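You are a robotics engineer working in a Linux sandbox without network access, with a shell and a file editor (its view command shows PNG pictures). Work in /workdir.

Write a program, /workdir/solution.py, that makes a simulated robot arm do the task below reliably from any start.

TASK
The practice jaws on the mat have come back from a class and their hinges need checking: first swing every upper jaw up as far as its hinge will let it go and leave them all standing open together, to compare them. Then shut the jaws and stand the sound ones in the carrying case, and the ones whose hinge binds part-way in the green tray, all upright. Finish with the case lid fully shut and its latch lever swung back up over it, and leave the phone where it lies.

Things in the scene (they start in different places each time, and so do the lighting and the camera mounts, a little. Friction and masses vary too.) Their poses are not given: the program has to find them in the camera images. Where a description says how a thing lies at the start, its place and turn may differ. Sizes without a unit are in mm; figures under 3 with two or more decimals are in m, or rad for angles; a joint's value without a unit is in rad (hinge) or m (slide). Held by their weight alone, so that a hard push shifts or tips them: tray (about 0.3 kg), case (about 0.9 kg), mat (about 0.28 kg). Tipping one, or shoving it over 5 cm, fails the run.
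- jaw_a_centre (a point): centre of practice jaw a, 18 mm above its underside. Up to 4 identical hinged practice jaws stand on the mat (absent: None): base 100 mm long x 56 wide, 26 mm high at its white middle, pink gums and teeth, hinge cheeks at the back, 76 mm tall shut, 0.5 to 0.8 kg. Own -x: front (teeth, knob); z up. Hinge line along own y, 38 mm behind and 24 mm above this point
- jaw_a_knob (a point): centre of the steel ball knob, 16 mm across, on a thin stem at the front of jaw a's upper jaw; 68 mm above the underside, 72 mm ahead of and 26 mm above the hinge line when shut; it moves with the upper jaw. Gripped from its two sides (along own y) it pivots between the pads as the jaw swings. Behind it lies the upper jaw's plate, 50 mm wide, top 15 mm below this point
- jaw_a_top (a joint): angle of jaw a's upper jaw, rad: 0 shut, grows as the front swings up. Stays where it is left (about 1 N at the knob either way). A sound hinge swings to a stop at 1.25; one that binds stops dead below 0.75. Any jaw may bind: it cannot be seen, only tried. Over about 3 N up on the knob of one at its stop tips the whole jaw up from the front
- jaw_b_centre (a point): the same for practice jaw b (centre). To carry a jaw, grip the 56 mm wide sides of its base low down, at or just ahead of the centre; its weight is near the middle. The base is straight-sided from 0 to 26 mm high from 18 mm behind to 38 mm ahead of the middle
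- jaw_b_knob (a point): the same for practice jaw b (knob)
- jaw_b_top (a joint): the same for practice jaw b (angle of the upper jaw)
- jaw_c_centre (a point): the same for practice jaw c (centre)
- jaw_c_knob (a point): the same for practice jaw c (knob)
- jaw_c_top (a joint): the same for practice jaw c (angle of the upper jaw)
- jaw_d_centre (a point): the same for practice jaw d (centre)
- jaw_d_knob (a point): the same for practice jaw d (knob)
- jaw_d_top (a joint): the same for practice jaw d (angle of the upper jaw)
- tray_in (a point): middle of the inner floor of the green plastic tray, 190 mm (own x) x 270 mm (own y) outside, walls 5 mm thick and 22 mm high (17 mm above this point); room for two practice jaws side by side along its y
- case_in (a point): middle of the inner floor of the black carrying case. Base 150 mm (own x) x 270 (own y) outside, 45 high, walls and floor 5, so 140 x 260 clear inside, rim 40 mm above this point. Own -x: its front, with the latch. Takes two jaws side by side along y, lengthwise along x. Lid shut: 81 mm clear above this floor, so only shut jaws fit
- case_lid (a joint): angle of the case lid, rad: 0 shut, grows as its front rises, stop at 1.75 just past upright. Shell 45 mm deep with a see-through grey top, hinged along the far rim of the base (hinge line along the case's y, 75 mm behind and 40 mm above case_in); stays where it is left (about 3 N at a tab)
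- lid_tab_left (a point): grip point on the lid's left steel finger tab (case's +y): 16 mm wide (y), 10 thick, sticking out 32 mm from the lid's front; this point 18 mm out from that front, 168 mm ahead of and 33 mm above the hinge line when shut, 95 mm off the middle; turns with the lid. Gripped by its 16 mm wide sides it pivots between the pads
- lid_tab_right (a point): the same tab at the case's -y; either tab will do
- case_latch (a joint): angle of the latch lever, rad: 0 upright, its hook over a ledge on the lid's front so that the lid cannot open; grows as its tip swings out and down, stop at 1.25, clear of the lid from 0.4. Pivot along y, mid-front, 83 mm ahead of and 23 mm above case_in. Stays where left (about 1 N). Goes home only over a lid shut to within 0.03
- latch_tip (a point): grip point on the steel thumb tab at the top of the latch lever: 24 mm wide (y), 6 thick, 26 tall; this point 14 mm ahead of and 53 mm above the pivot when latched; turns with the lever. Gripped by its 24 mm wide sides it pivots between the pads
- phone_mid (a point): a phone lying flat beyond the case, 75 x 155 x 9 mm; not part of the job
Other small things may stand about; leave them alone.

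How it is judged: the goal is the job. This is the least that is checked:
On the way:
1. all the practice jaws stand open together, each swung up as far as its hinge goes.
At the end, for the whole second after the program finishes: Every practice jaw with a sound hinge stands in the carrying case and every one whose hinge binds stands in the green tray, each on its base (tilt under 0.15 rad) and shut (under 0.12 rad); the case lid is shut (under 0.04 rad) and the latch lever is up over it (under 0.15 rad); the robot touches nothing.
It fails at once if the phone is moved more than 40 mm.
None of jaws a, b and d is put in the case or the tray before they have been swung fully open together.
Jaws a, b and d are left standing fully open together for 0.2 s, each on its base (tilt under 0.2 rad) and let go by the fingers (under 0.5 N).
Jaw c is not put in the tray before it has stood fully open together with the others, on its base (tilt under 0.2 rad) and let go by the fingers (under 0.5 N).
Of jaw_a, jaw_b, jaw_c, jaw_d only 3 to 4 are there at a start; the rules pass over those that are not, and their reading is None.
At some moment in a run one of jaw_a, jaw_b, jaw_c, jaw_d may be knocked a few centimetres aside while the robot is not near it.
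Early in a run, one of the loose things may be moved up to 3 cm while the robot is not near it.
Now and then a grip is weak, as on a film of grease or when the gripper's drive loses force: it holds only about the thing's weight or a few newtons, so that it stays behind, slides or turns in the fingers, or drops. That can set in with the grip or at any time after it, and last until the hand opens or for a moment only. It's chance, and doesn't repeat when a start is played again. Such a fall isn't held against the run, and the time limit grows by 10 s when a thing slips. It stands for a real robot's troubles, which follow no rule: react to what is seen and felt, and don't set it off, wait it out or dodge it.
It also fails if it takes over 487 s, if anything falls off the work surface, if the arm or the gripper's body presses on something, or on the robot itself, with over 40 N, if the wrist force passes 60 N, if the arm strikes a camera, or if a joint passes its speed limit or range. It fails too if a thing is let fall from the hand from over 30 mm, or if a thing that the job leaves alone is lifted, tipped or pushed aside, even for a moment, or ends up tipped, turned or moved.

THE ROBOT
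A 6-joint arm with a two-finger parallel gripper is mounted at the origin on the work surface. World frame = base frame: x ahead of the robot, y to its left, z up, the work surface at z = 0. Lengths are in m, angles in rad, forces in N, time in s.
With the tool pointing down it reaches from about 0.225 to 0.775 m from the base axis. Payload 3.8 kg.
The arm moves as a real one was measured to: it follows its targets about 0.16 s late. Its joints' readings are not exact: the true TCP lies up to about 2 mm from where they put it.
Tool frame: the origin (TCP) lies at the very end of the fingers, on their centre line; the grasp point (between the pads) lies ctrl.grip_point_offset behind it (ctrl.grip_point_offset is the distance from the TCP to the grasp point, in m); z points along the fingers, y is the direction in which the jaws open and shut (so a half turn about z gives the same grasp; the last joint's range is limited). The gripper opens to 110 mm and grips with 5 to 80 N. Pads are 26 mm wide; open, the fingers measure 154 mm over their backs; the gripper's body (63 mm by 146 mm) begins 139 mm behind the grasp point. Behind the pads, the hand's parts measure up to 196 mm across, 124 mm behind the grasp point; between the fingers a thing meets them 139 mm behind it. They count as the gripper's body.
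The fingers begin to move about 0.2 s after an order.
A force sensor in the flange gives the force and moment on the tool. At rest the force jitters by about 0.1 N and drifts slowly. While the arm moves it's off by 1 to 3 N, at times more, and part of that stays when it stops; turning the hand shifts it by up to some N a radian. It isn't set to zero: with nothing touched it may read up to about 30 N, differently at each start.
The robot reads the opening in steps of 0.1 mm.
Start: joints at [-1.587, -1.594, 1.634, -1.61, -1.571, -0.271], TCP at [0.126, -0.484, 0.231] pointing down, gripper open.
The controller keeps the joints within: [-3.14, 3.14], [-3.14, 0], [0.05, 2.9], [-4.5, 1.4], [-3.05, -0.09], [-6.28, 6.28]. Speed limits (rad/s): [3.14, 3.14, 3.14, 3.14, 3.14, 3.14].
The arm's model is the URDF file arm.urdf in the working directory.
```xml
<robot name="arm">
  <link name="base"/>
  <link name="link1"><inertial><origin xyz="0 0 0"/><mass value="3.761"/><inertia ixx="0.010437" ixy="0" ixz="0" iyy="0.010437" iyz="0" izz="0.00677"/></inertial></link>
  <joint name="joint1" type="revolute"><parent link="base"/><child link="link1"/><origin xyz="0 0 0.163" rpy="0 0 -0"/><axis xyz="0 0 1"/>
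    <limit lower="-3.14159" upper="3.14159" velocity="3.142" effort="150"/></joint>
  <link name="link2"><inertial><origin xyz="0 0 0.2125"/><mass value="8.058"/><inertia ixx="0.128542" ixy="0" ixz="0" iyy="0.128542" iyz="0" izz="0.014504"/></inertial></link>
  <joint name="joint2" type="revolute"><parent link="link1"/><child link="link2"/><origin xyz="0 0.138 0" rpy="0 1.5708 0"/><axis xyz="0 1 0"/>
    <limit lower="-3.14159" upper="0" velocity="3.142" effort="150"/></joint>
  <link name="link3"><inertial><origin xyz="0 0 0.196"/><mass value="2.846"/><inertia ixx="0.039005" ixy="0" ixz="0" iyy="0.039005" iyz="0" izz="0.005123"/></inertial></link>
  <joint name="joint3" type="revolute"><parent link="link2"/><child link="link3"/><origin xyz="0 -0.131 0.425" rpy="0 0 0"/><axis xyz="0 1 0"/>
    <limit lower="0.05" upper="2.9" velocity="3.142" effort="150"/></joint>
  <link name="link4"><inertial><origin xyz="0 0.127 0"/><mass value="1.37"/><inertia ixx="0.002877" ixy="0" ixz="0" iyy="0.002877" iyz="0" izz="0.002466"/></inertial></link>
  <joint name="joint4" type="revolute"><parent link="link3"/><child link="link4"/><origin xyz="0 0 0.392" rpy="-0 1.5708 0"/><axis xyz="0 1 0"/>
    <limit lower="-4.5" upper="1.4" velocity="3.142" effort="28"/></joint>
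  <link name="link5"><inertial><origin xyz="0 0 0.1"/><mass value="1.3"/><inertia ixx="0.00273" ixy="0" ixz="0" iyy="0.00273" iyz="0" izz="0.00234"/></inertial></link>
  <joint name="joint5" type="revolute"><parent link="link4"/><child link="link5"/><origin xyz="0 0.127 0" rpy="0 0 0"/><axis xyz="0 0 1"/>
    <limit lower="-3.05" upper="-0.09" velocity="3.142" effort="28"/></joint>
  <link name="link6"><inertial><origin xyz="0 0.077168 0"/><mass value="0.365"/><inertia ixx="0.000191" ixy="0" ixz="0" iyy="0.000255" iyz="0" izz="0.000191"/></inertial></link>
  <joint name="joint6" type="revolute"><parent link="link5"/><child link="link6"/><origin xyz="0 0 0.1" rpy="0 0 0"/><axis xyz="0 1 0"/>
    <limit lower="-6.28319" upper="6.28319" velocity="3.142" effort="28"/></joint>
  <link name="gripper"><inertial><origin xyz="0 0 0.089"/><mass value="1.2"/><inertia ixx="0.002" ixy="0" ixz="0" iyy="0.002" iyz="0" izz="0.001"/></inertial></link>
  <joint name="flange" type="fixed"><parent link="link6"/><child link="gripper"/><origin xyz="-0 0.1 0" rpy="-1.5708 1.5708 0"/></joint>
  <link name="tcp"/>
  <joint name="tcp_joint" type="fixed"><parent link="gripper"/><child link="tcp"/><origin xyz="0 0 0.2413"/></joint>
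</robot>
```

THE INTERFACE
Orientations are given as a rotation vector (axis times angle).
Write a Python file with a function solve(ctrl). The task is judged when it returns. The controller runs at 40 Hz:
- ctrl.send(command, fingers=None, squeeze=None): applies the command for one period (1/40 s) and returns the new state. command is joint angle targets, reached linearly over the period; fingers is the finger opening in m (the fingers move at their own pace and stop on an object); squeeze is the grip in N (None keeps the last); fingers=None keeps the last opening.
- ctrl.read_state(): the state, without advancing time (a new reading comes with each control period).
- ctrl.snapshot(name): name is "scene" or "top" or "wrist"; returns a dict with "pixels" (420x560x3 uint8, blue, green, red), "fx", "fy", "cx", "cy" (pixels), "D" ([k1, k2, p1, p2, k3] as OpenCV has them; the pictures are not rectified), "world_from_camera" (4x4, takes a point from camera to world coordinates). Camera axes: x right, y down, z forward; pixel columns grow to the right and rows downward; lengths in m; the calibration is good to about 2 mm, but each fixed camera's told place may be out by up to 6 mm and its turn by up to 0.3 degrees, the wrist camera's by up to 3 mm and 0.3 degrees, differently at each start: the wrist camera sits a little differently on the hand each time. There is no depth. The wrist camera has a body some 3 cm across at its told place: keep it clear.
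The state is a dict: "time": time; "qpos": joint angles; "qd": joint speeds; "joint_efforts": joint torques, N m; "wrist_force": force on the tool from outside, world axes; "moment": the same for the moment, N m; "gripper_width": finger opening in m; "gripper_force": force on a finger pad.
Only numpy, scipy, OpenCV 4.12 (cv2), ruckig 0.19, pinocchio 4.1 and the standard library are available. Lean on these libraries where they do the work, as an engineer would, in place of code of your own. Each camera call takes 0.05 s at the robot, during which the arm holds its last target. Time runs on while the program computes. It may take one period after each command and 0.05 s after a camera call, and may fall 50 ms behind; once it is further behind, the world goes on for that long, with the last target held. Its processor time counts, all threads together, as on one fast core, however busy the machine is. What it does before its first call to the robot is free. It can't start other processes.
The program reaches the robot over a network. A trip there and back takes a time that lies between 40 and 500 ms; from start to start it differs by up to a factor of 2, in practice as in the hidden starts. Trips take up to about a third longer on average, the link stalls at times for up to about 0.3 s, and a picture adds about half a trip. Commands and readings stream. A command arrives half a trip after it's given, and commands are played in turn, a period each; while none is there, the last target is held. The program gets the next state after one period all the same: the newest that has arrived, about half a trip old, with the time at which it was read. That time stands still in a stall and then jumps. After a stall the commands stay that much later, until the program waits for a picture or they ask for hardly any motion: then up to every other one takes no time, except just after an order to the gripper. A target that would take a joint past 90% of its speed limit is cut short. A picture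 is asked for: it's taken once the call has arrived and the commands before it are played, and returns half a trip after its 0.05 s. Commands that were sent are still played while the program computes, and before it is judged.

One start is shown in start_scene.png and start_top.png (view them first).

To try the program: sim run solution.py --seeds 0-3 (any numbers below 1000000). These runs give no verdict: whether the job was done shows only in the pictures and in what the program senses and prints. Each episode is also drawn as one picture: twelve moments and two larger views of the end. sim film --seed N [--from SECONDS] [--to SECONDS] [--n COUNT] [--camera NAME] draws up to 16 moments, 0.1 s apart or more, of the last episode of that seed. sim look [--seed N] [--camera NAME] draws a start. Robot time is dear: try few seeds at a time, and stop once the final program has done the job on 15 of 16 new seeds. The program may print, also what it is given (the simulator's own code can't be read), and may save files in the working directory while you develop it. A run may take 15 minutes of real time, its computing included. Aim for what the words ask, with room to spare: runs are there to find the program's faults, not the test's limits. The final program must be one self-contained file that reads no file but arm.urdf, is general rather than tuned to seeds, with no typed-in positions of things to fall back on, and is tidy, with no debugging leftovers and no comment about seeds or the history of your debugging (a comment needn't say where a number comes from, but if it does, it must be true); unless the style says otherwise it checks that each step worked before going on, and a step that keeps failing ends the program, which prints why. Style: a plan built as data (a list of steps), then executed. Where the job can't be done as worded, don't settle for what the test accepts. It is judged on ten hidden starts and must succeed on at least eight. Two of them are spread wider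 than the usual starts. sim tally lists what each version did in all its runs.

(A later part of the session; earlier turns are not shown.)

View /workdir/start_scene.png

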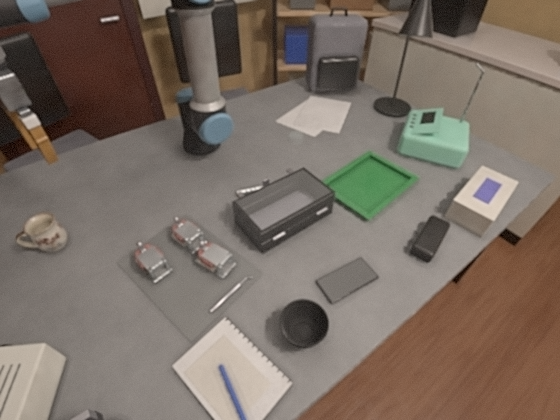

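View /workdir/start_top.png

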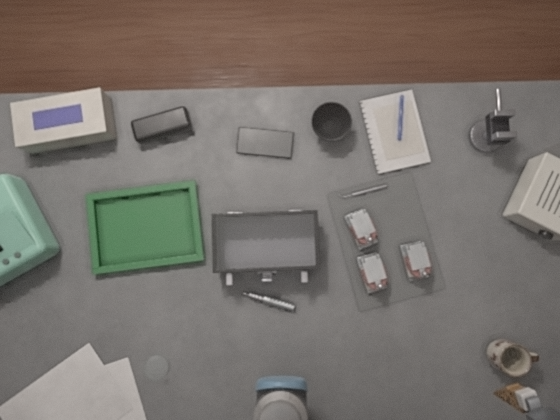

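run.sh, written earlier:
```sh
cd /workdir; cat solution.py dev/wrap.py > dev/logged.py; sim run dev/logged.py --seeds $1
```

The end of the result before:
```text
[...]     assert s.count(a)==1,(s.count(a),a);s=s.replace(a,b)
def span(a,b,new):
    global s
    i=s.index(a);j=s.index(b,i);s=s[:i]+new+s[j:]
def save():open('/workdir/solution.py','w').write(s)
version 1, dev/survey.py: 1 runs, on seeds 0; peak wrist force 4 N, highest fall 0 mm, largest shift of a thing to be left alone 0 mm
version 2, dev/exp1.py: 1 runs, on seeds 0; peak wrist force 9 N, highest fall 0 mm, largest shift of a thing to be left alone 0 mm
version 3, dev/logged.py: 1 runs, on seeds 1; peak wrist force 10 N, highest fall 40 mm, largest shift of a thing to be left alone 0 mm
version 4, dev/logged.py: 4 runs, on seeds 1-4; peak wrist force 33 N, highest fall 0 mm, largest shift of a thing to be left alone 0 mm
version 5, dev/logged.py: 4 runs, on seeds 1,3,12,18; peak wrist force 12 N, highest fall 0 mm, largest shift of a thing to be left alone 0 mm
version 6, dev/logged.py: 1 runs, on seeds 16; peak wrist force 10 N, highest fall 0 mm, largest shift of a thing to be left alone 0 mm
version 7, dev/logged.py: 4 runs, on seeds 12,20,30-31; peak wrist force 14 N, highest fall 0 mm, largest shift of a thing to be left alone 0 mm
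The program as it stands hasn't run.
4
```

```bash
cd /workdir && ls -lt data | head -20; ls dev; cat dev/vt.py; cat dev/show.py
```

```text
total 272580
-rw-r--r-- 1 agent agent 11423452 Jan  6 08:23 run_f5152f.pkl
-rw-r--r-- 1 agent agent 11551865 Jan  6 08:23 run_f37ff2.pkl
-rw-r--r-- 1 agent agent 10949143 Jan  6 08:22 run_7d7751.pkl
-rw-r--r-- 1 agent agent  9020415 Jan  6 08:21 run_567041.pkl
-rw-r--r-- 1 agent agent 14497340 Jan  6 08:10 run_adee0b.pkl
-rw-r--r-- 1 agent agent    50748 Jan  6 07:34 ev1.pkl
-rw-r--r-- 1 agent agent 34088640 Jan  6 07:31 run_0d4fbc.pkl
-rw-r--r-- 1 agent agent 34441083 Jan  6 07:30 run_a9107b.pkl
-rw-r--r-- 1 agent agent 35184298 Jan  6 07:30 run_54f476.pkl
-rw-r--r-- 1 agent agent 45733642 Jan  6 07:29 run_c7d465.pkl
-rw-r--r-- 1 agent agent 41929867 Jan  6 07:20 run_602c0c.pkl
-rw-r--r-- 1 agent agent 23160821 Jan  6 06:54 exp1.pkl
-rw-r--r-- 1 agent agent  7062002 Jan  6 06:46 survey_217970.pkl
brief.py
ed.py
ends.py
ev1.py
exp1.py
logged.py
p1_vision.py
run.sh
show.py
survey.py
t1.py
t2.py
t3.py
t4.py
t5.py
t6.py
t7.py
t8.py
vt.py
wrap.py
import cv2,numpy as np,pickle,glob
np.set_printoptions(precision=4,suppress=True,linewidth=150)
def proj(p,P):
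    T=np.linalg.inv(p['world_from_camera']);c=np.asarray(P)@T[:3,:3].T+T[:3,3]
    x=c[...,:2]/c[...,2:];x=x*(1+p['D'][0]*(x**2).sum(-1,keepdims=True))
    return x*[p['fx'],p['fy']]+[p['cx'],p['cy']]
def ortho(p,x,y,z,yaw=0,hx=.07,hy=.05,res=.0002,grid=True):
    u=np.arange(hx,-hx,-res);v=np.arange(hy,-hy,-res);V,U=np.meshgrid(v,u)
    c,s=np.cos(yaw),np.sin(yaw)
    uv=proj(p,np.stack([x+c*U-s*V,y+s*U+c*V,0*U+z],-1)).astype('f4')
    im=cv2.remap(p['pixels'],uv[...,0],uv[...,1],cv2.INTER_CUBIC)
    if grid:
        for a in np.arange(-.3,.3,.01):
            for b in np.arange(-.3,.3,.01):
                cv2.circle(im,(int(round((hy-b)/res)),int(round((hx-a)/res))),2 if abs(a)<1e-6 or abs(b)<1e-6 else 1,(0,255,255),-1)
    return im
def plot(series,w=900,h=300,title=''):
    im=np.full((h,w,3),255,'u1');X=np.concatenate([s[0] for s in series]);Y=np.concatenate([s[1] for s in series])
    x0,x1,y0,y1=X.min(),X.max()+1e-9,Y.min(),Y.max()+1e-9
    f=lambda x,y:np.c_[40+(np.array(x)-x0)/(x1-x0)*(w-50),h-20-(np.array(y)-y0)/(y1-y0)*(h-40)].astype('i4')
    st=lambda r:min([s*10.**e for e in range(-4,3) for s in(1,2,5) if s*10.**e>r/10])
    for y in np.arange(np.ceil(y0/st(y1-y0)),y1/st(y1-y0))*st(y1-y0):
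        p=f([x0,x1],[y,y]);cv2.line(im,p[0],p[1],(220,)*3);cv2.putText(im,'%g'%round(y,4),(0,p[0,1]),0,.4,(0,0,0))
    for x in np.arange(np.ceil(x0/st(x1-x0)),x1/st(x1-x0))*st(x1-x0):
        p=f([x,x],[y0,y1]);cv2.line(im,p[0],p[1],(220,)*3);cv2.putText(im,'%g'%round(x,4),(p[0,0],h-5),0,.4,(0,0,0))
    for s,c in zip(series,[(0,0,255),(0,160,0),(255,0,0),(0,0,0),(255,0,255),(0,160,255)]):cv2.polylines(im,[f(*s)],False,c,1,cv2.LINE_AA)
    cv2.putText(im,title,(50,14),0,.5,(0,0,0));return im
def sheet(ims,n,f=1):
    ims=[cv2.resize(i,None,fx=f,fy=f,interpolation=cv2.INTER_CUBIC) for i in ims];ims+=[ims[0]*0]*(-len(ims)%n)
    return np.vstack([np.hstack(ims[i:i+n]) for i in range(0,len(ims),n)])
def overlay(v,model,pose,half=65,f=4,others=(),at=None):
    P,_,_=model.edge_points(pose,v.eye);P=P[~model.hides(pose,P,v.eye)];uv=v.project(P)
    c=np.round((uv.min(0)+uv.max(0))/2 if at is None else at).astype(int)
    im=cv2.copyMakeBorder(v.bgr.astype('u1'),600,600,600,600,0)[c[1]+600-half:c[1]+600+half,c[0]+600-half:c[0]+600+half]
    im=cv2.resize(im,None,fx=f,fy=f,interpolation=cv2.INTER_CUBIC)
    for p in uv:cv2.circle(im,tuple(np.round(((p-c+half+.5)*f-.5)*4).astype(int)),5,(0,255,0),-1,cv2.LINE_AA,2)
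    return im
def loadrun(r):
    import sys,solution;sys.modules['program']=solution
    L=pickle.load(open('data/run_%s.pkl'%r,'rb'))
    for p in L['shots']:
        if p['pixels'].ndim<3:p['pixels']=cv2.imdecode(p['pixels'],1)
    return L
import sys;sys.path.insert(0,'dev');sys.path.insert(0,'.')
from vt import *
from solution import *
L=loadrun(sys.argv[1])
t0,t1=(float(sys.argv[2]),float(sys.argv[3])) if len(sys.argv)>2 else (0,999)
line=''
for t,m in L['ev']:
    if t0<=t<=t1:
        if m.startswith('match_') and '#' not in m:line+=m.split()[1]+' '
        elif 'fingers 0.' not in m:print('%.1f'%t,line,m);line=''
ims=[]
for i,n,sc,p,eye in L['fits']:
    sh=L['shots'][i]
    if not t0<=sh['state']['time']<=t1:continue
    v=View(sh);v.bgr=sh['pixels'];v.eye=eye
    im=overlay(v,globals()[n],p,*{'JAW':(75,1.6),'CASE':(200,.6),'LEVER':(40,3)}[n]);cv2.putText(im,'#%d %.2f %.2f'%(i,sc,p[7 if n=='LEVER' else 6]),(2,12),0,.45,(0,255,255));ims.append(im)
cv2.imwrite('m.png',sheet(ims,8))
class C:
    def read_state(s):return L['states'][0]
arm=Arm(C());arm.readings=deque()
for s in L['states']:arm.record(s)
R=list(arm.readings);ims=[]
for t,ix,h,pose,pitch,free in L.get('swings',[]):
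    hinge=[x for x in(KNOB,*LID_TABS,LATCH_TAB) if x.handle==h][0];sw=Swing(arm,hinge,pose,pitch);sw.free=[Reading(*r) for r in free]
    te=min([e for e,m in L['ev'] if e>t and (m.startswith('let_go') or m.startswith('##'))]+[R[-1].time])
    rr=[r for r in R if t-.5<r.time<te];T=np.array([r.time for r in rr]);A=np.array([sw.angle_at(r) for r in rr])
    F=np.array([load([r],sw.free,.008) for r in rr]);ey=rotation_of(pose)[:,1];tan=np.array([hinge.opening_direction(pose,a) for a in A])
    ims.append(plot([(T,-(F*tan).sum(1)),(T,(F*np.cross(tan,ey)).sum(1)*hinge.sense),(T,F@ey),(T,A*5)],600,260,'tan rad lat angle*5'))
T=np.array([r.time for r in R]);k=(T>t0)&(T<t1)
ims.append(plot([(T[k],np.array([r.force[2] for r in R])[k]-R[0].force[2]),(T[k],np.array([r.pad_force for r in R])[k]),(T[k],np.array([r.width*200 for r in R])[k])],600,260,'Fz pad w'))
cv2.imwrite('m2.png',sheet(ims,3))
```

```bash
cd /workdir && cat > dev/lid.py <<'E'
import sys;sys.path.insert(0,'dev');sys.path.insert(0,'.')
from vt import *
from solution import *
ims=[]
for r in sys.argv[1:]:
    import solution;sys.modules['program']=solution
    L=pickle.load(open('data/run_%s.pkl'%r,'rb'))
    class C:
        def read_state(s):return L['states'][0]
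    arm=Arm(C());arm.readings=deque()
    for s in L['states']:arm.record(s)
    R=list(arm.readings)
    print(r,[m[13:] for t,m in L['ev'] if m.startswith('look_at_case')],sep='\n')
    for t,ix,h,pose,pitch,free in L.get('swings',[]):
        if h[0]!=-97:continue
        hinge=[x for x in LID_TABS if x.handle==h][0];sw=Swing(arm,hinge,pose,pitch);sw.free=[Reading(*r) for r in free]
        te=min([e for e,m in L['ev'] if e>t and (m.startswith('let_go') or m.startswith('##'))]+[R[-1].time])
        rr=[r for r in R if t-.5<r.time<te];T=np.array([r.time for r in rr])-t;A=np.array([sw.angle_at(r) for r in rr])
        F=np.array([load([r],sw.free,.008) for r in rr]);ex,ey,_=rotation_of(pose).T;tan=np.array([hinge.opening_direction(pose,a) for a in A])
        H=np.array([to_own(pose,r.hand[:3]+[0,0,.008]) for r in rr])*1e3
        rad=np.hypot(H[:,0]-75,H[:,2]-45)-np.hypot(172,33)
        ims.append(plot([(T,F@ex),(T,F[:,2]),(T,F@ey),(T,A*5),(T,rad*3),(T,(H[:,1]-h[1])*3)],800,300,r+' y=%d Fx(r) Fz(g) lat(b) ang*5 drad*3(m) dy*3(o)'%h[1]))
cv2.imwrite('m2.png',sheet(ims,2))
E
python3 dev/lid.py f5152f f37ff2 7d7751 567041 adee0b
```

View /workdir/m2.png

```text
f5152f
['[ 0.5103 -0.1392 -0.0006 -0.0845  0.      0.      0.      0.    ]', '[ 0.51   -0.1391 -0.0002 -0.0846  0.      0.      0.      0.    ]', '[ 0.5101 -0.1392 -0.0003 -0.0866  0.      0.      0.      0.72  ]', '[ 0.5101 -0.1392 -0.0003 -0.0866  0.      0.      0.      0.72  ]', '[ 0.5105 -0.139  -0.0003 -0.0857  0.      0.      1.6823  0.72  ]', '[ 0.5104 -0.139  -0.0003 -0.0861  0.      0.      1.6851  0.72  ]', '[ 0.5102 -0.1392 -0.0002 -0.0871  0.      0.      0.      0.72  ]', '[ 0.5102 -0.1392 -0.0002 -0.0871  0.      0.      0.      0.72  ]', '[ 0.5101 -0.1393 -0.0003 -0.0887  0.      0.      0.      0.    ]']
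f37ff2
['[ 0.6103  0.1086 -0.001  -0.0464  0.      0.      0.      0.    ]', '[ 0.6103  0.1088 -0.0012 -0.0449  0.      0.      0.      0.    ]', '[ 0.61    0.1089 -0.001  -0.0492  0.      0.      0.      0.7   ]', '[ 0.61    0.1089 -0.001  -0.0492  0.      0.      0.      0.7   ]', '[ 0.6119  0.1097 -0.001  -0.0532  0.      0.      1.6667  0.7   ]', '[ 0.611   0.1102 -0.001  -0.0575  0.      0.      1.6725  0.7   ]', '[ 0.6102  0.1096 -0.0012 -0.0519  0.      0.      0.      0.72  ]', '[ 0.6102  0.1096 -0.0012 -0.0519  0.      0.      0.      0.72  ]', '[ 0.6103  0.1096 -0.001  -0.0526  0.      0.      0.      0.    ]']
7d7751
['[ 0.6204  0.0017 -0.0006  0.0316  0.      0.      0.      0.    ]', '[ 0.6198  0.0015 -0.0012  0.0332  0.      0.      0.      0.    ]', '[ 0.6198  0.001  -0.0015  0.0363  0.      0.      0.      0.7   ]', '[ 0.6198  0.001  -0.0015  0.0363  0.      0.      0.      0.7   ]', '[ 0.631   0.0006 -0.0015  0.0132  0.      0.      1.6093  0.7   ]', '[ 0.6311  0.001  -0.0015  0.013   0.      0.      1.6089  0.7   ]', '[ 0.6304 -0.0004 -0.0015  0.0119  0.      0.      0.      0.7   ]', '[ 0.6304 -0.0004 -0.0015  0.0119  0.      0.      0.      0.7   ]', '[ 0.6305 -0.0005 -0.0015  0.0112  0.      0.      0.      0.02  ]']
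567041
['[ 0.5481 -0.0793  0.0005  0.0744  0.      0.      0.      0.    ]', '[ 0.5485 -0.0798  0.0002  0.0754  0.      0.      0.      0.    ]', '[ 0.548  -0.0797  0.0003  0.0683  0.      0.      0.      0.72  ]', '[ 0.548  -0.0797  0.0003  0.0683  0.      0.      0.      0.72  ]', '[ 0.5551 -0.0786  0.0003  0.0467  0.      0.      1.629   0.72  ]', '[ 0.5553 -0.0785  0.0003  0.0473  0.      0.      1.6273  0.72  ]', '[ 0.5522 -0.0795  0.0015  0.0489  0.      0.      0.      0.68  ]', '[ 0.5522 -0.0795  0.0015  0.0489  0.      0.      0.      0.68  ]', '[ 0.5532 -0.0795  0.001   0.0477  0.      0.      0.      0.    ]']
adee0b
['[ 0.5186 -0.0857 -0.0007 -0.0765  0.      0.      0.      0.    ]', '[ 0.5185 -0.0857 -0.0004 -0.0765  0.      0.      0.      0.    ]', '[ 0.5184 -0.0858 -0.0002 -0.0764  0.      0.      0.      0.7   ]', '[ 0.5271 -0.0869 -0.0002 -0.0959  0.      0.      1.6272  0.7   ]', '[ 0.5271 -0.0869 -0.0002 -0.0936  0.      0.      1.6257  0.7   ]', '[ 0.5252 -0.0875 -0.0002 -0.0994  0.      0.      0.      0.68  ]', '[ 0.5252 -0.0875 -0.0003 -0.0989  0.      0.      0.      0.    ]']
```

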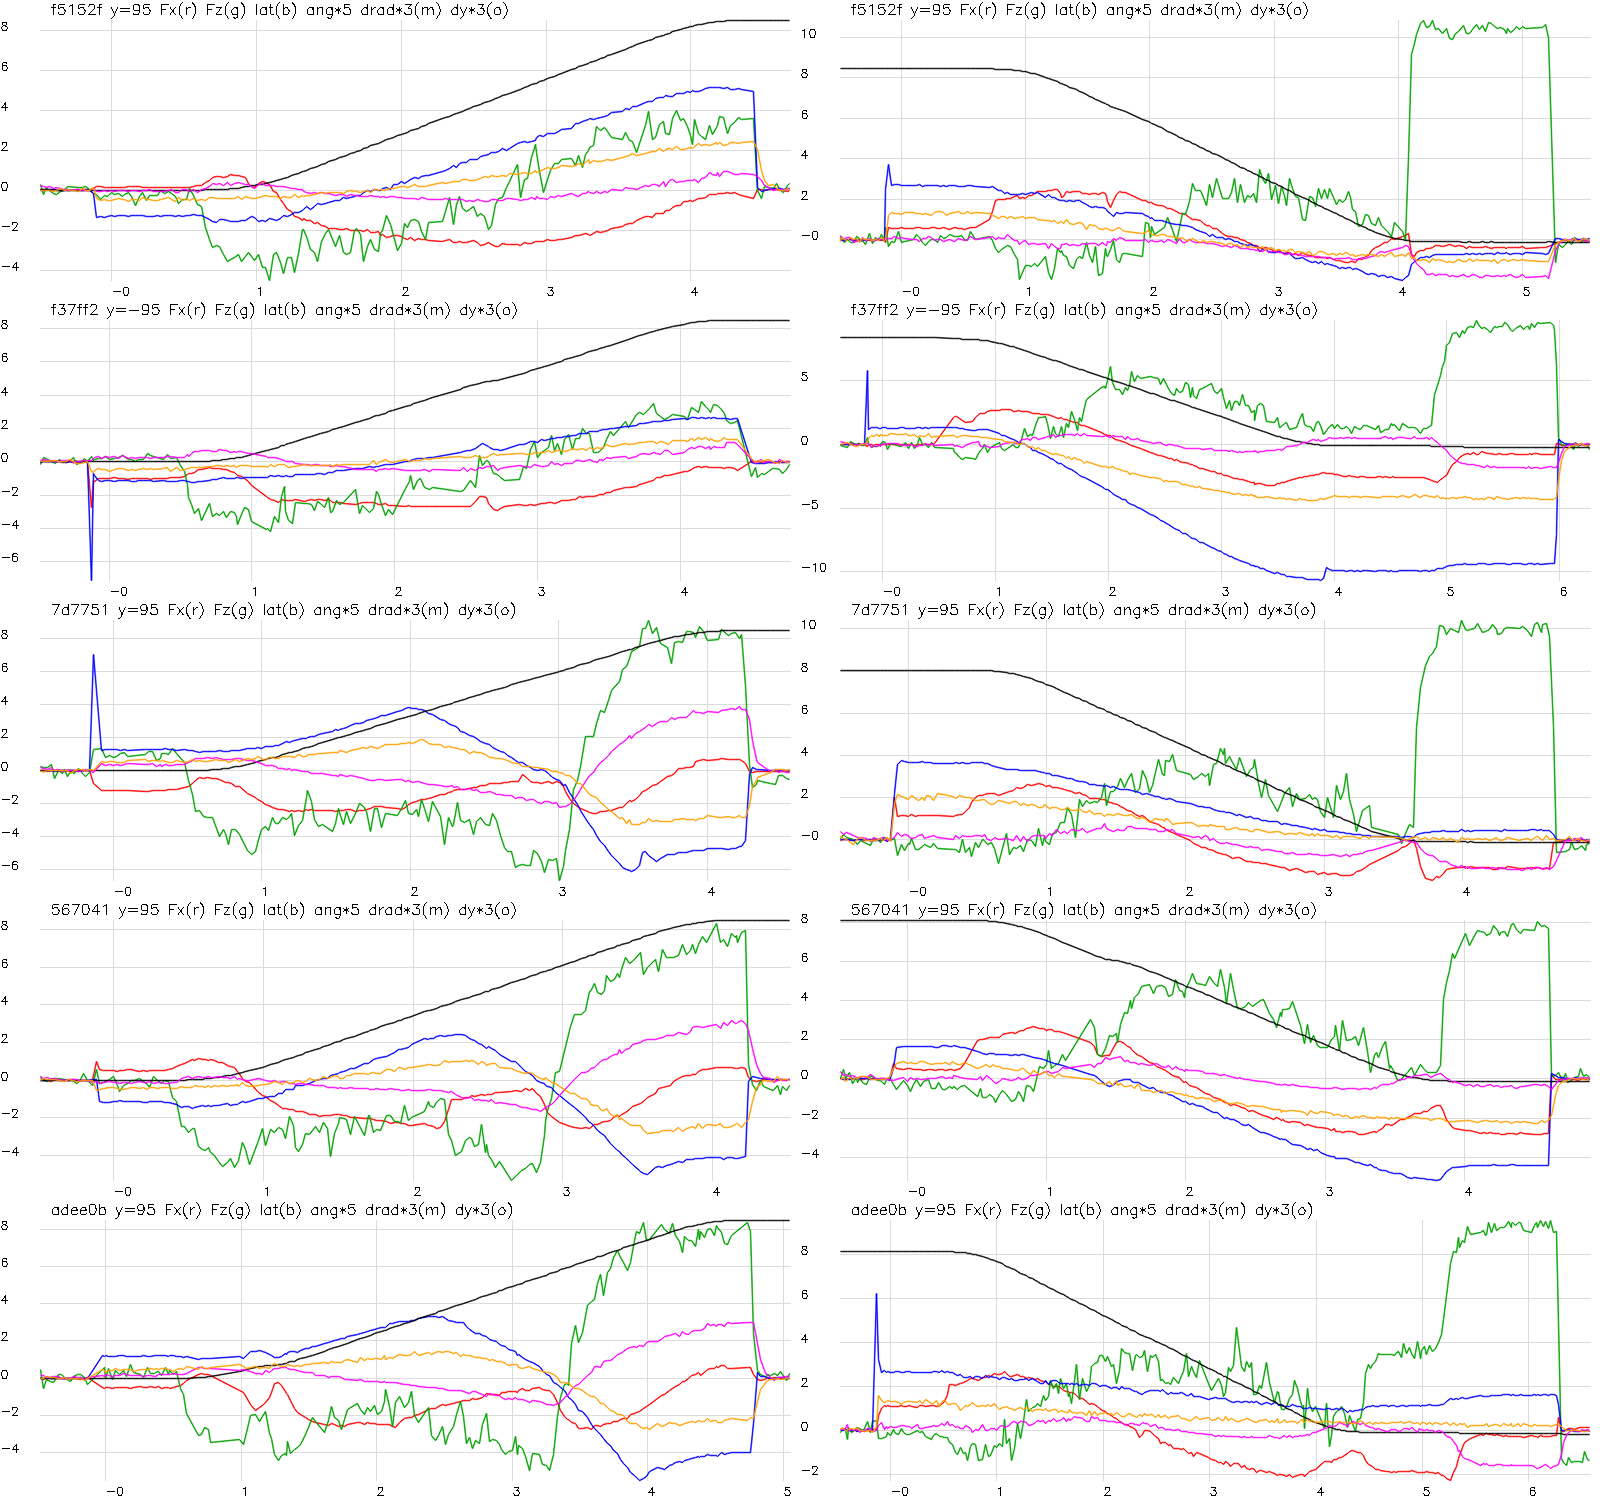

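```bash
cd /workdir && PYTHONPATH=dev python3 - <<'E'
from ed import *
rep('''            self.angle = start + share * (goal - start)
            self.arm.send(self.hand_at(self.angle))
''','''            self.angle = start + share * (goal - start)
            self.give_way()
            self.arm.send(self.hand_at(self.angle))
''')
rep('''    def check_grip(self):
''','''    def give_way(self):
        """Follow the handle where it draws the hand sideways, so that the thing is not pushed about."""
        aside = to_own(self.pose, self.arm.now.hand[:3])[Y] - self.hinge.handle[Y] * MM
        self.pose[:3] += 0.2 * aside * rotation_of(self.pose)[:, Y]

    def check_grip(self):
''')
rep("swing.turn(LID_OPEN, 0.55)","swing.turn(LID_OPEN, 0.35)")
rep("swing.press_home(0.6, 0.025)","swing.press_home(0.5, 0.025)")
rep("0.4 * np.abs(change[3:]).max()","0.55 * np.abs(change[3:]).max()")
rep('''        self.wait(0.28)
''','''        calibrating = len(self.camera_shifts) < 7
        self.wait(0.55 if calibrating else 0.3)
''')
rep("if len(self.camera_shifts) < 7 and opening","if calibrating and opening")
save()
E
cat dev/t8.py; head -5 looks.txt; ls pics | head -80
```

```text
import sys,time;sys.path.insert(0,'dev');sys.path.insert(0,'.')
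from vt import *
from solution import *
from multiprocessing import Pool
s=pickle.load(open(glob.glob('data/survey*')[0],'rb'))
class A:pass
def one(f):
    im=cv2.imread(f.strip());view=View({**s[1],'pixels':im});tray=tray_in(view);sc=jaw_spots(view);sp=[p for _,p in sc]
    view.ignore(to_world(tray, TRAY_OUTLINE.corners));case=case_in(view)
    for m,p in[(CASE,case),(Model([TRAY_OUTLINE],6),tray)]+[(JAW,x) for x in sp]:
        px,_,_,se=View({**s[1],'pixels':im}).visible_edges(m,p)
        for u in px[se].round().astype(int)[::3]:im[u[1],u[0]]=0,255,255
    j=Job.__new__(Job);j.scene=Scene(None);j.scene.case=changed(case,LID,1.69);j.scene.tray=tray;j.scene.jaws=[Jaw('j',p) for p in sp];out=[]
    for jaw in j.scene.jaws:
        fb=to_world(jaw.pose, np.array([(x, y, 0) for x in (-0.016, 0.01) for y in (-0.052, 0.052)]));cr=j.height_near(jaw,fb,.002)>.03
        for home in(case,tray):
          for y in(-.058,.058):
            try:
                pick,put,g=j.grips_for(jaw,make_pose(to_world(home,np.array([0,y,.005])),home[YAW]),cr);w=j.way_between(jaw,pick,put)
                bad=any(j.scene.meets_lid(np.linspace(a,b,40),JAW_WIDTH) for a,b in zip(w,w[1:]))
                out.append('%s%g/%d%s'%('C'*cr,pick[PITCH],len(w)//2,'!'*bad))
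            except StepFailed as e:out.append('FAIL')
    return im[110:400,60:500],str(np.round([x for x,_ in sc],2))
if __name__=='__main__':
    R=Pool(4).map(one,list(open('looks.txt')))
    for i,r in enumerate(R):print(i+10,r[1])
    cv2.imwrite('m.png',sheet([r[0] for r in R],5,.9))
/workdir/pics/look_9.png
/workdir/pics/look_10.png
/workdir/pics/look_11.png
/workdir/pics/look_12.png
/workdir/pics/look_13.png
film_11_1.png
film_11_12.png
film_11_18.png
film_11_3.png
film_12_16.png
film_16_12.png
film_16_20.png
film_16_30.png
film_16_31.png
film_1_0.png
film_2_0.png
film_3_1.png
film_7_1.png
film_7_2.png
film_7_3.png
film_7_4.png
look_1.png
look_10.png
look_11.png
look_12.png
look_13.png
look_14.png
look_15.png
look_16.png
look_17.png
look_18.png
look_19.png
look_2.png
look_20.png
look_21.png
look_22.png
look_23.png
look_24.png
look_25.png
look_26.png
look_27.png
look_28.png
look_29.png
look_3.png
look_30.png
look_31.png
look_32.png
look_33.png
look_34.png
look_35.png
look_36.png
look_37.png
look_38.png
look_4.png
look_5.png
look_6.png
look_7.png
look_8.png
look_9.png
part_0_12.png
part_1_31.png
```

```bash
cd /workdir && cat > dev/t9.py <<'E'
import sys,time;sys.path.insert(0,'dev');sys.path.insert(0,'.')
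from vt import *
from solution import *
from multiprocessing import Pool
s=pickle.load(open(glob.glob('data/survey*')[0],'rb'))
def one(f):
    im=cv2.imread(f.strip());out=[]
    for g in (1,1.12,1.25,.5):
        view=View({**s[1],'pixels':np.clip(im*g,0,255).astype('u1')});tray=tray_in(view);sc=jaw_spots(view)
        out.append('%d %.2f %s'%(len(sc),min([x for x,_ in sc]+[1]),'T' if tray is not None else '-'))
    return ' | '.join(out)
if __name__=='__main__':
    for i,r in enumerate(Pool(4).map(one,list(open('looks.txt')))):print(i+10,r)
E
python3 dev/t9.py
```

```text
10 3 0.70 T | 3 0.72 T | 3 0.72 T | 3 0.60 T
11 4 0.86 T | 4 0.86 T | 4 0.85 T | 4 0.86 T
12 4 0.84 T | 4 0.84 T | 4 0.85 T | 4 0.79 T
13 3 0.57 T | 3 0.59 T | 3 0.60 T | 3 0.43 T
14 4 0.85 T | 4 0.86 T | 4 0.86 T | 4 0.79 T
15 3 0.78 T | 3 0.79 T | 3 0.81 T | 3 0.83 T
16 4 0.73 T | 4 0.73 T | 4 0.72 T | 4 0.78 T
17 3 0.73 T | 3 0.75 T | 3 0.75 T | 3 0.68 T
18 4 0.80 T | 4 0.78 T | 4 0.79 T | 4 0.83 T
19 4 0.86 T | 4 0.87 T | 4 0.87 T | 4 0.80 T
20 4 0.81 T | 4 0.82 T | 4 0.82 T | 4 0.73 T
21 4 0.85 T | 4 0.85 T | 4 0.84 T | 4 0.85 T
22 4 0.85 T | 4 0.86 T | 4 0.86 T | 4 0.77 T
23 3 0.83 T | 3 0.83 T | 3 0.83 T | 3 0.83 T
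24 4 0.48 T | 4 0.49 T | 4 0.51 T | 4 0.41 T
25 3 0.85 T | 3 0.85 T | 3 0.85 T | 3 0.79 T
26 4 0.75 T | 4 0.77 T | 4 0.78 T | 4 0.67 T
27 3 0.81 T | 3 0.82 T | 3 0.82 T | 3 0.74 T
28 4 0.85 T | 4 0.85 T | 4 0.85 T | 4 0.83 T
29 4 0.84 T | 4 0.85 T | 4 0.85 T | 4 0.77 T
30 3 0.84 T | 3 0.83 T | 3 0.83 T | 3 0.86 T
31 4 0.82 T | 4 0.83 T | 4 0.84 T | 4 0.73 T
32 4 0.56 T | 4 0.59 T | 4 0.60 T | 4 0.44 T
33 4 0.82 T | 4 0.81 T | 4 0.82 T | 4 0.84 T
34 3 0.43 T | 3 0.46 T | 3 0.48 T | 3 0.34 T
35 4 0.84 T | 4 0.84 T | 4 0.83 T | 4 0.87 T
36 4 0.85 T | 4 0.84 T | 4 0.84 T | 4 0.83 T
37 4 0.78 T | 4 0.79 T | 4 0.79 T | 4 0.68 T
38 4 0.81 T | 4 0.83 T | 4 0.84 T | 4 0.74 T
39 4 0.67 T | 4 0.66 T | 4 0.65 T | 4 0.75 T
```

```bash
cd /workdir && PYTHONPATH=dev python3 - <<'E'
from ed import *
rep("if score > 0.25 and all(","if score > 0.15 and all(")
rep("sorted(spots, key=lambda found: -found[1][X])","sorted(spots, key=lambda found: -found[0])")
save()
E
python3 dev/t9.py | awk '{print $1,$2,$3,$14,$15}' | tr '\n' ';'; sh dev/run.sh 100-103
```

```text
10 3 0.70 3 0.60;11 4 0.86 4 0.86;12 4 0.84 4 0.79;13 3 0.57 3 0.43;14 4 0.85 4 0.79;15 3 0.78 3 0.83;16 4 0.73 4 0.78;17 3 0.73 3 0.68;18 4 0.80 4 0.83;19 4 0.86 4 0.80;20 4 0.81 4 0.73;21 4 0.85 4 0.85;22 4 0.85 4 0.77;23 3 0.83 3 0.83;24 4 0.48 4 0.41;25 3 0.85 3 0.79;26 4 0.75 4 0.67;27 3 0.81 3 0.74;28 4 0.85 4 0.83;29 4 0.84 4 0.77;30 3 0.84 3 0.86;31 4 0.82 4 0.73;32 4 0.56 4 0.44;33 4 0.82 4 0.84;34 3 0.43 3 0.34;35 4 0.84 4 0.87;36 4 0.85 4 0.83;37 4 0.78 4 0.68;38 4 0.81 4 0.74;39 4 0.67 4 0.75;seed 100: ran (242.58 s, 9.31 s of it while the program computed)
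  peaks (forces smoothed over 0.04 s; joint_speed as a share of its limit): {'wrist_N': 11.83, 'joint_speed': 0.63}
  printed:
    data/run_36a41a.pkl
    Finished: jaw 1 is sound (1.25 rad), jaw 2 binds (0.62 rad), jaw 3 is sound (1.25 rad), jaw 4 binds (0.44 rad)
    wall 582 send 440 (8053) snap 99 (67) cpu 48
seed 101: ran (193.12 s, 5.51 s of it while the program computed)
  peaks (forces smoothed over 0.04 s; joint_speed as a share of its limit): {'wrist_N': 14.14, 'joint_speed': 0.5}
  printed:
    data/run_63dc11.pkl
    Finished: jaw 1 binds (0.45 rad), jaw 2 is sound (1.24 rad), jaw 3 binds (0.62 rad)
    wall 424 send 327 (6463) snap 70 (53) cpu 31
seed 102: ran (199.76 s, 5.38 s of it while the program computed)
  peaks (forces smoothed over 0.04 s; joint_speed as a share of its limit): {'wrist_N': 11.04, 'joint_speed': 0.44}
  printed:
    data/run_53d427.pkl
    Finished: jaw 1 binds (0.43 rad), jaw 2 is sound (1.24 rad), jaw 3 is sound (1.24 rad)
    wall 445 send 341 (6531) snap 76 (51) cpu 32
seed 103: ran (229.3 s, 7.66 s of it while the program computed)
  peaks (forces smoothed over 0.04 s; joint_speed as a share of its limit): {'wrist_N': 21.94, 'joint_speed': 0.5}
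  printed:
    data/run_e1b3ec.pkl
    Finished: jaw 1 binds (0.61 rad), jaw 2 is sound (1.24 rad), jaw 3 binds (0.44 rad)
    wall 524 send 379 (7349) snap 111 (57) cpu 38
seed 100 drawn, picture: /workdir/pics/film_20_100.png
seed 101 drawn, picture: /workdir/pics/film_20_101.png
seed 102 drawn, picture: /workdir/pics/film_20_102.png
seed 103 drawn, picture: /workdir/pics/film_20_103.png
4 run
```

```bash
cd /workdir && python3 dev/brief.py 36a41a 63dc11 53d427 e1b3ec; python3 dev/lid.py 36a41a 63dc11 53d427 e1b3ec >/dev/null; python3 dev/ends.py pics/film_20_*.png
```

View /workdir/m2.png

View /workdir/m.png

```text
== 36a41a qd 2 1.96 at 142.0 min case score 0.45
C(0.6344,0.,0.) | S0.38:-0.01 S0.53:0.05 LG3.16@1.323 S0.45:1.25 |28
 S0.52:0.05 sr2.17 LG2.22@0.690 S0.44:0.62 |46
 S0.52:0.07 sr2.74 LG2.67@0.533 S0.44:0.44 |64
 S0.51:0.05 LG3.73@1.316 S0.44:1.25 |84
 y n y n y y |88
 n y sr-9.28 LG-9.81@-0.045 | y sr-10.44 LG-10.47@-0.045 | y sr-10.45 LG-10.95@-0.045 | y sr-9.62 LG-9.83@-0.045 | C(0.6347,0.,0.02) LG1.99@0.750 C(0.6336,0.,0.7) | C(0.6336,0.,0.7) LG1.73@1.700 C(0.6397,1.6374,0.7) |144
 S0.52:0.02 sag0.0006/0.0544 sag0.0006/0.0544 S0.55:-0.01 | S0.53:0.02 sag0.0/0.0545 sag0.0/0.0545 S0.56:0.00 | S0.53:0.03 sag0.0009/0.0545 sag0.0/0.0545 S0.55:0.00 | S0.53:0.02 sag0.0/0.0545 sag0.0/0.0545 S0.55:-0.00 | y y n n S0.56:-0.01 y |215
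 C(0.6392,1.6394,0.7) sr-10.34 LG-10.09@-0.025 C(0.6385,0.,0.7) | C(0.6385,0.,0.7) sr-4.88 LG-5.02@-0.070 C(0.6385,0.,0.) | | ## Finished: jaw 1 is sound (1.25 rad), jaw 2 binds (0.62 rad), jaw 3 is sound (1.25 rad), jaw 4 binds (0.44 rad)
== 63dc11 qd 0 1.56 at 146.8 min case score 0.52
C(0.5606,0.,0.) | S0.57:0.00 sr3.23 LG3.12@0.484 S0.48:0.45 |22
 S0.58:0.03 sr2.65 LG2.61@0.650 S0.49:0.62 |39
 S0.57:0.02 LG2.68@1.280 S0.50:1.24 |58
 y y n y |60
 n y sr-9.40 LG-9.96@-0.045 | y sr-10.11 LG-10.25@-0.045 | y sr-10.68 LG-10.67@-0.045 | C(0.5604,0.,0.) LG1.99@0.750 C(0.5609,0.,0.72) | C(0.5609,0.,0.72) LG1.44@1.700 C(0.562,1.6691,0.72) |109
 S0.59:-0.00 sag0.0/0.0545 sag0.0/0.0545 S0.61:-0.00 | S0.57:-0.01 sag0.0/0.0545 sag0.0/0.0545 S0.60:-0.00 | S0.58:-0.00 sag0.0/0.0545 sag0.0/0.0545 S0.59:-0.02 | y n y n y |165
 C(0.5619,1.683,0.72) sr-10.14 LG-10.44@-0.025 C(0.5604,0.,0.7) | C(0.5604,0.,0.7) sr-2.59 sr-8.32 LG-8.38@-0.140 C(0.5611,0.,0.) | | ## Finished: jaw 1 binds (0.45 rad), jaw 2 is sound (1.24 rad), jaw 3 binds (0.62 rad)
== 53d427 qd 2 1.37 at 113.9 min case score 0.50
C(0.553,0.,0.) | S0.60:0.04 LG3.51@1.305 S0.51:1.24 |26
 S0.60:0.03 LG3.23@1.302 S0.50:1.24 |46
 S0.60:0.06 sr2.70 LG2.59@0.500 S0.51:0.43 |63
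 y n y y |65
 n y sr-10.42 LG-10.32@-0.045 | y sr-10.13 LG-9.90@-0.045 | y sr-9.56 LG-10.06@-0.045 | C(0.5531,0.,0.) LG2.46@0.750 C(0.5533,0.,0.72) | C(0.5533,0.,0.72) LG1.35@1.700 C(0.5548,1.6737,0.72) |116
 S0.61:0.03 sag0.0/0.0545 sag0.0002/0.0545 S0.61:-0.00 | S0.61:0.01 sag0.0/0.0545 sag0.0/0.0545 S0.61:-0.01 | S0.60:0.03 sag0.0/0.0545 sag0.0/0.0545 S0.61:-0.01 | y y n y |171
 C(0.5547,1.6748,0.72) sr-8.75 LG-9.11@-0.025 C(0.5533,0.,0.72) | C(0.5533,0.,0.72) sr-5.06 LG-5.32@-0.070 C(0.5531,0.,0.) | | ## Finished: jaw 1 binds (0.43 rad), jaw 2 is sound (1.24 rad), jaw 3 is sound (1.24 rad)
== e1b3ec qd 5 1.55 at 61.2 min case score 0.48
C(0.6164,0.,0.02) | S0.51:0.06 sr3.01 LG3.07@0.661 S0.47:0.61 |24
 S0.52:0.01 sr1.50 LG2.75@0.573 S0.46:0.42 sr1.56 LG1.51@0.493 S0.45:0.44 |59
 S0.52:0.05 LG2.92@1.310 S0.46:1.24 |80
 y y n y |83
 n y sr-9.86 LG-9.64@-0.045 | y sr-8.94 LG-9.79@-0.045 | y sr-9.88 LG-10.05@-0.045 | C(0.6162,0.,0.02) LG2.23@0.750 C(0.6164,0.,0.68) | C(0.6164,0.,0.68) LG1.36@1.700 C(0.6176,1.6721,0.68) |134
 S0.52:0.01 sag0.0/0.0545 sag2.1577/0.0545 S0.54:0.00 | S0.52:0.01 sag0.0006/0.0545 sag0.0067/0.0539 S0.55:-0.00 | S0.56:0.01 sag0.0/0.0545 sag0.0131/0.0524 S0.54:0.00 | y n n S0.55:0.01 n y |197
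 C(0.6195,1.6549,0.68) sr-1.09 sr-9.86 LG-9.64@-0.050 C(0.6169,0.,0.68) | C(0.6169,0.,0.68) sr-2.11 sr-8.11 LG-8.13@-0.140 C(0.6176,0.,0.02) | | ## Finished: jaw 1 binds (0.61 rad), jaw 2 is sound (1.24 rad), jaw 3 binds (0.44 rad)
```

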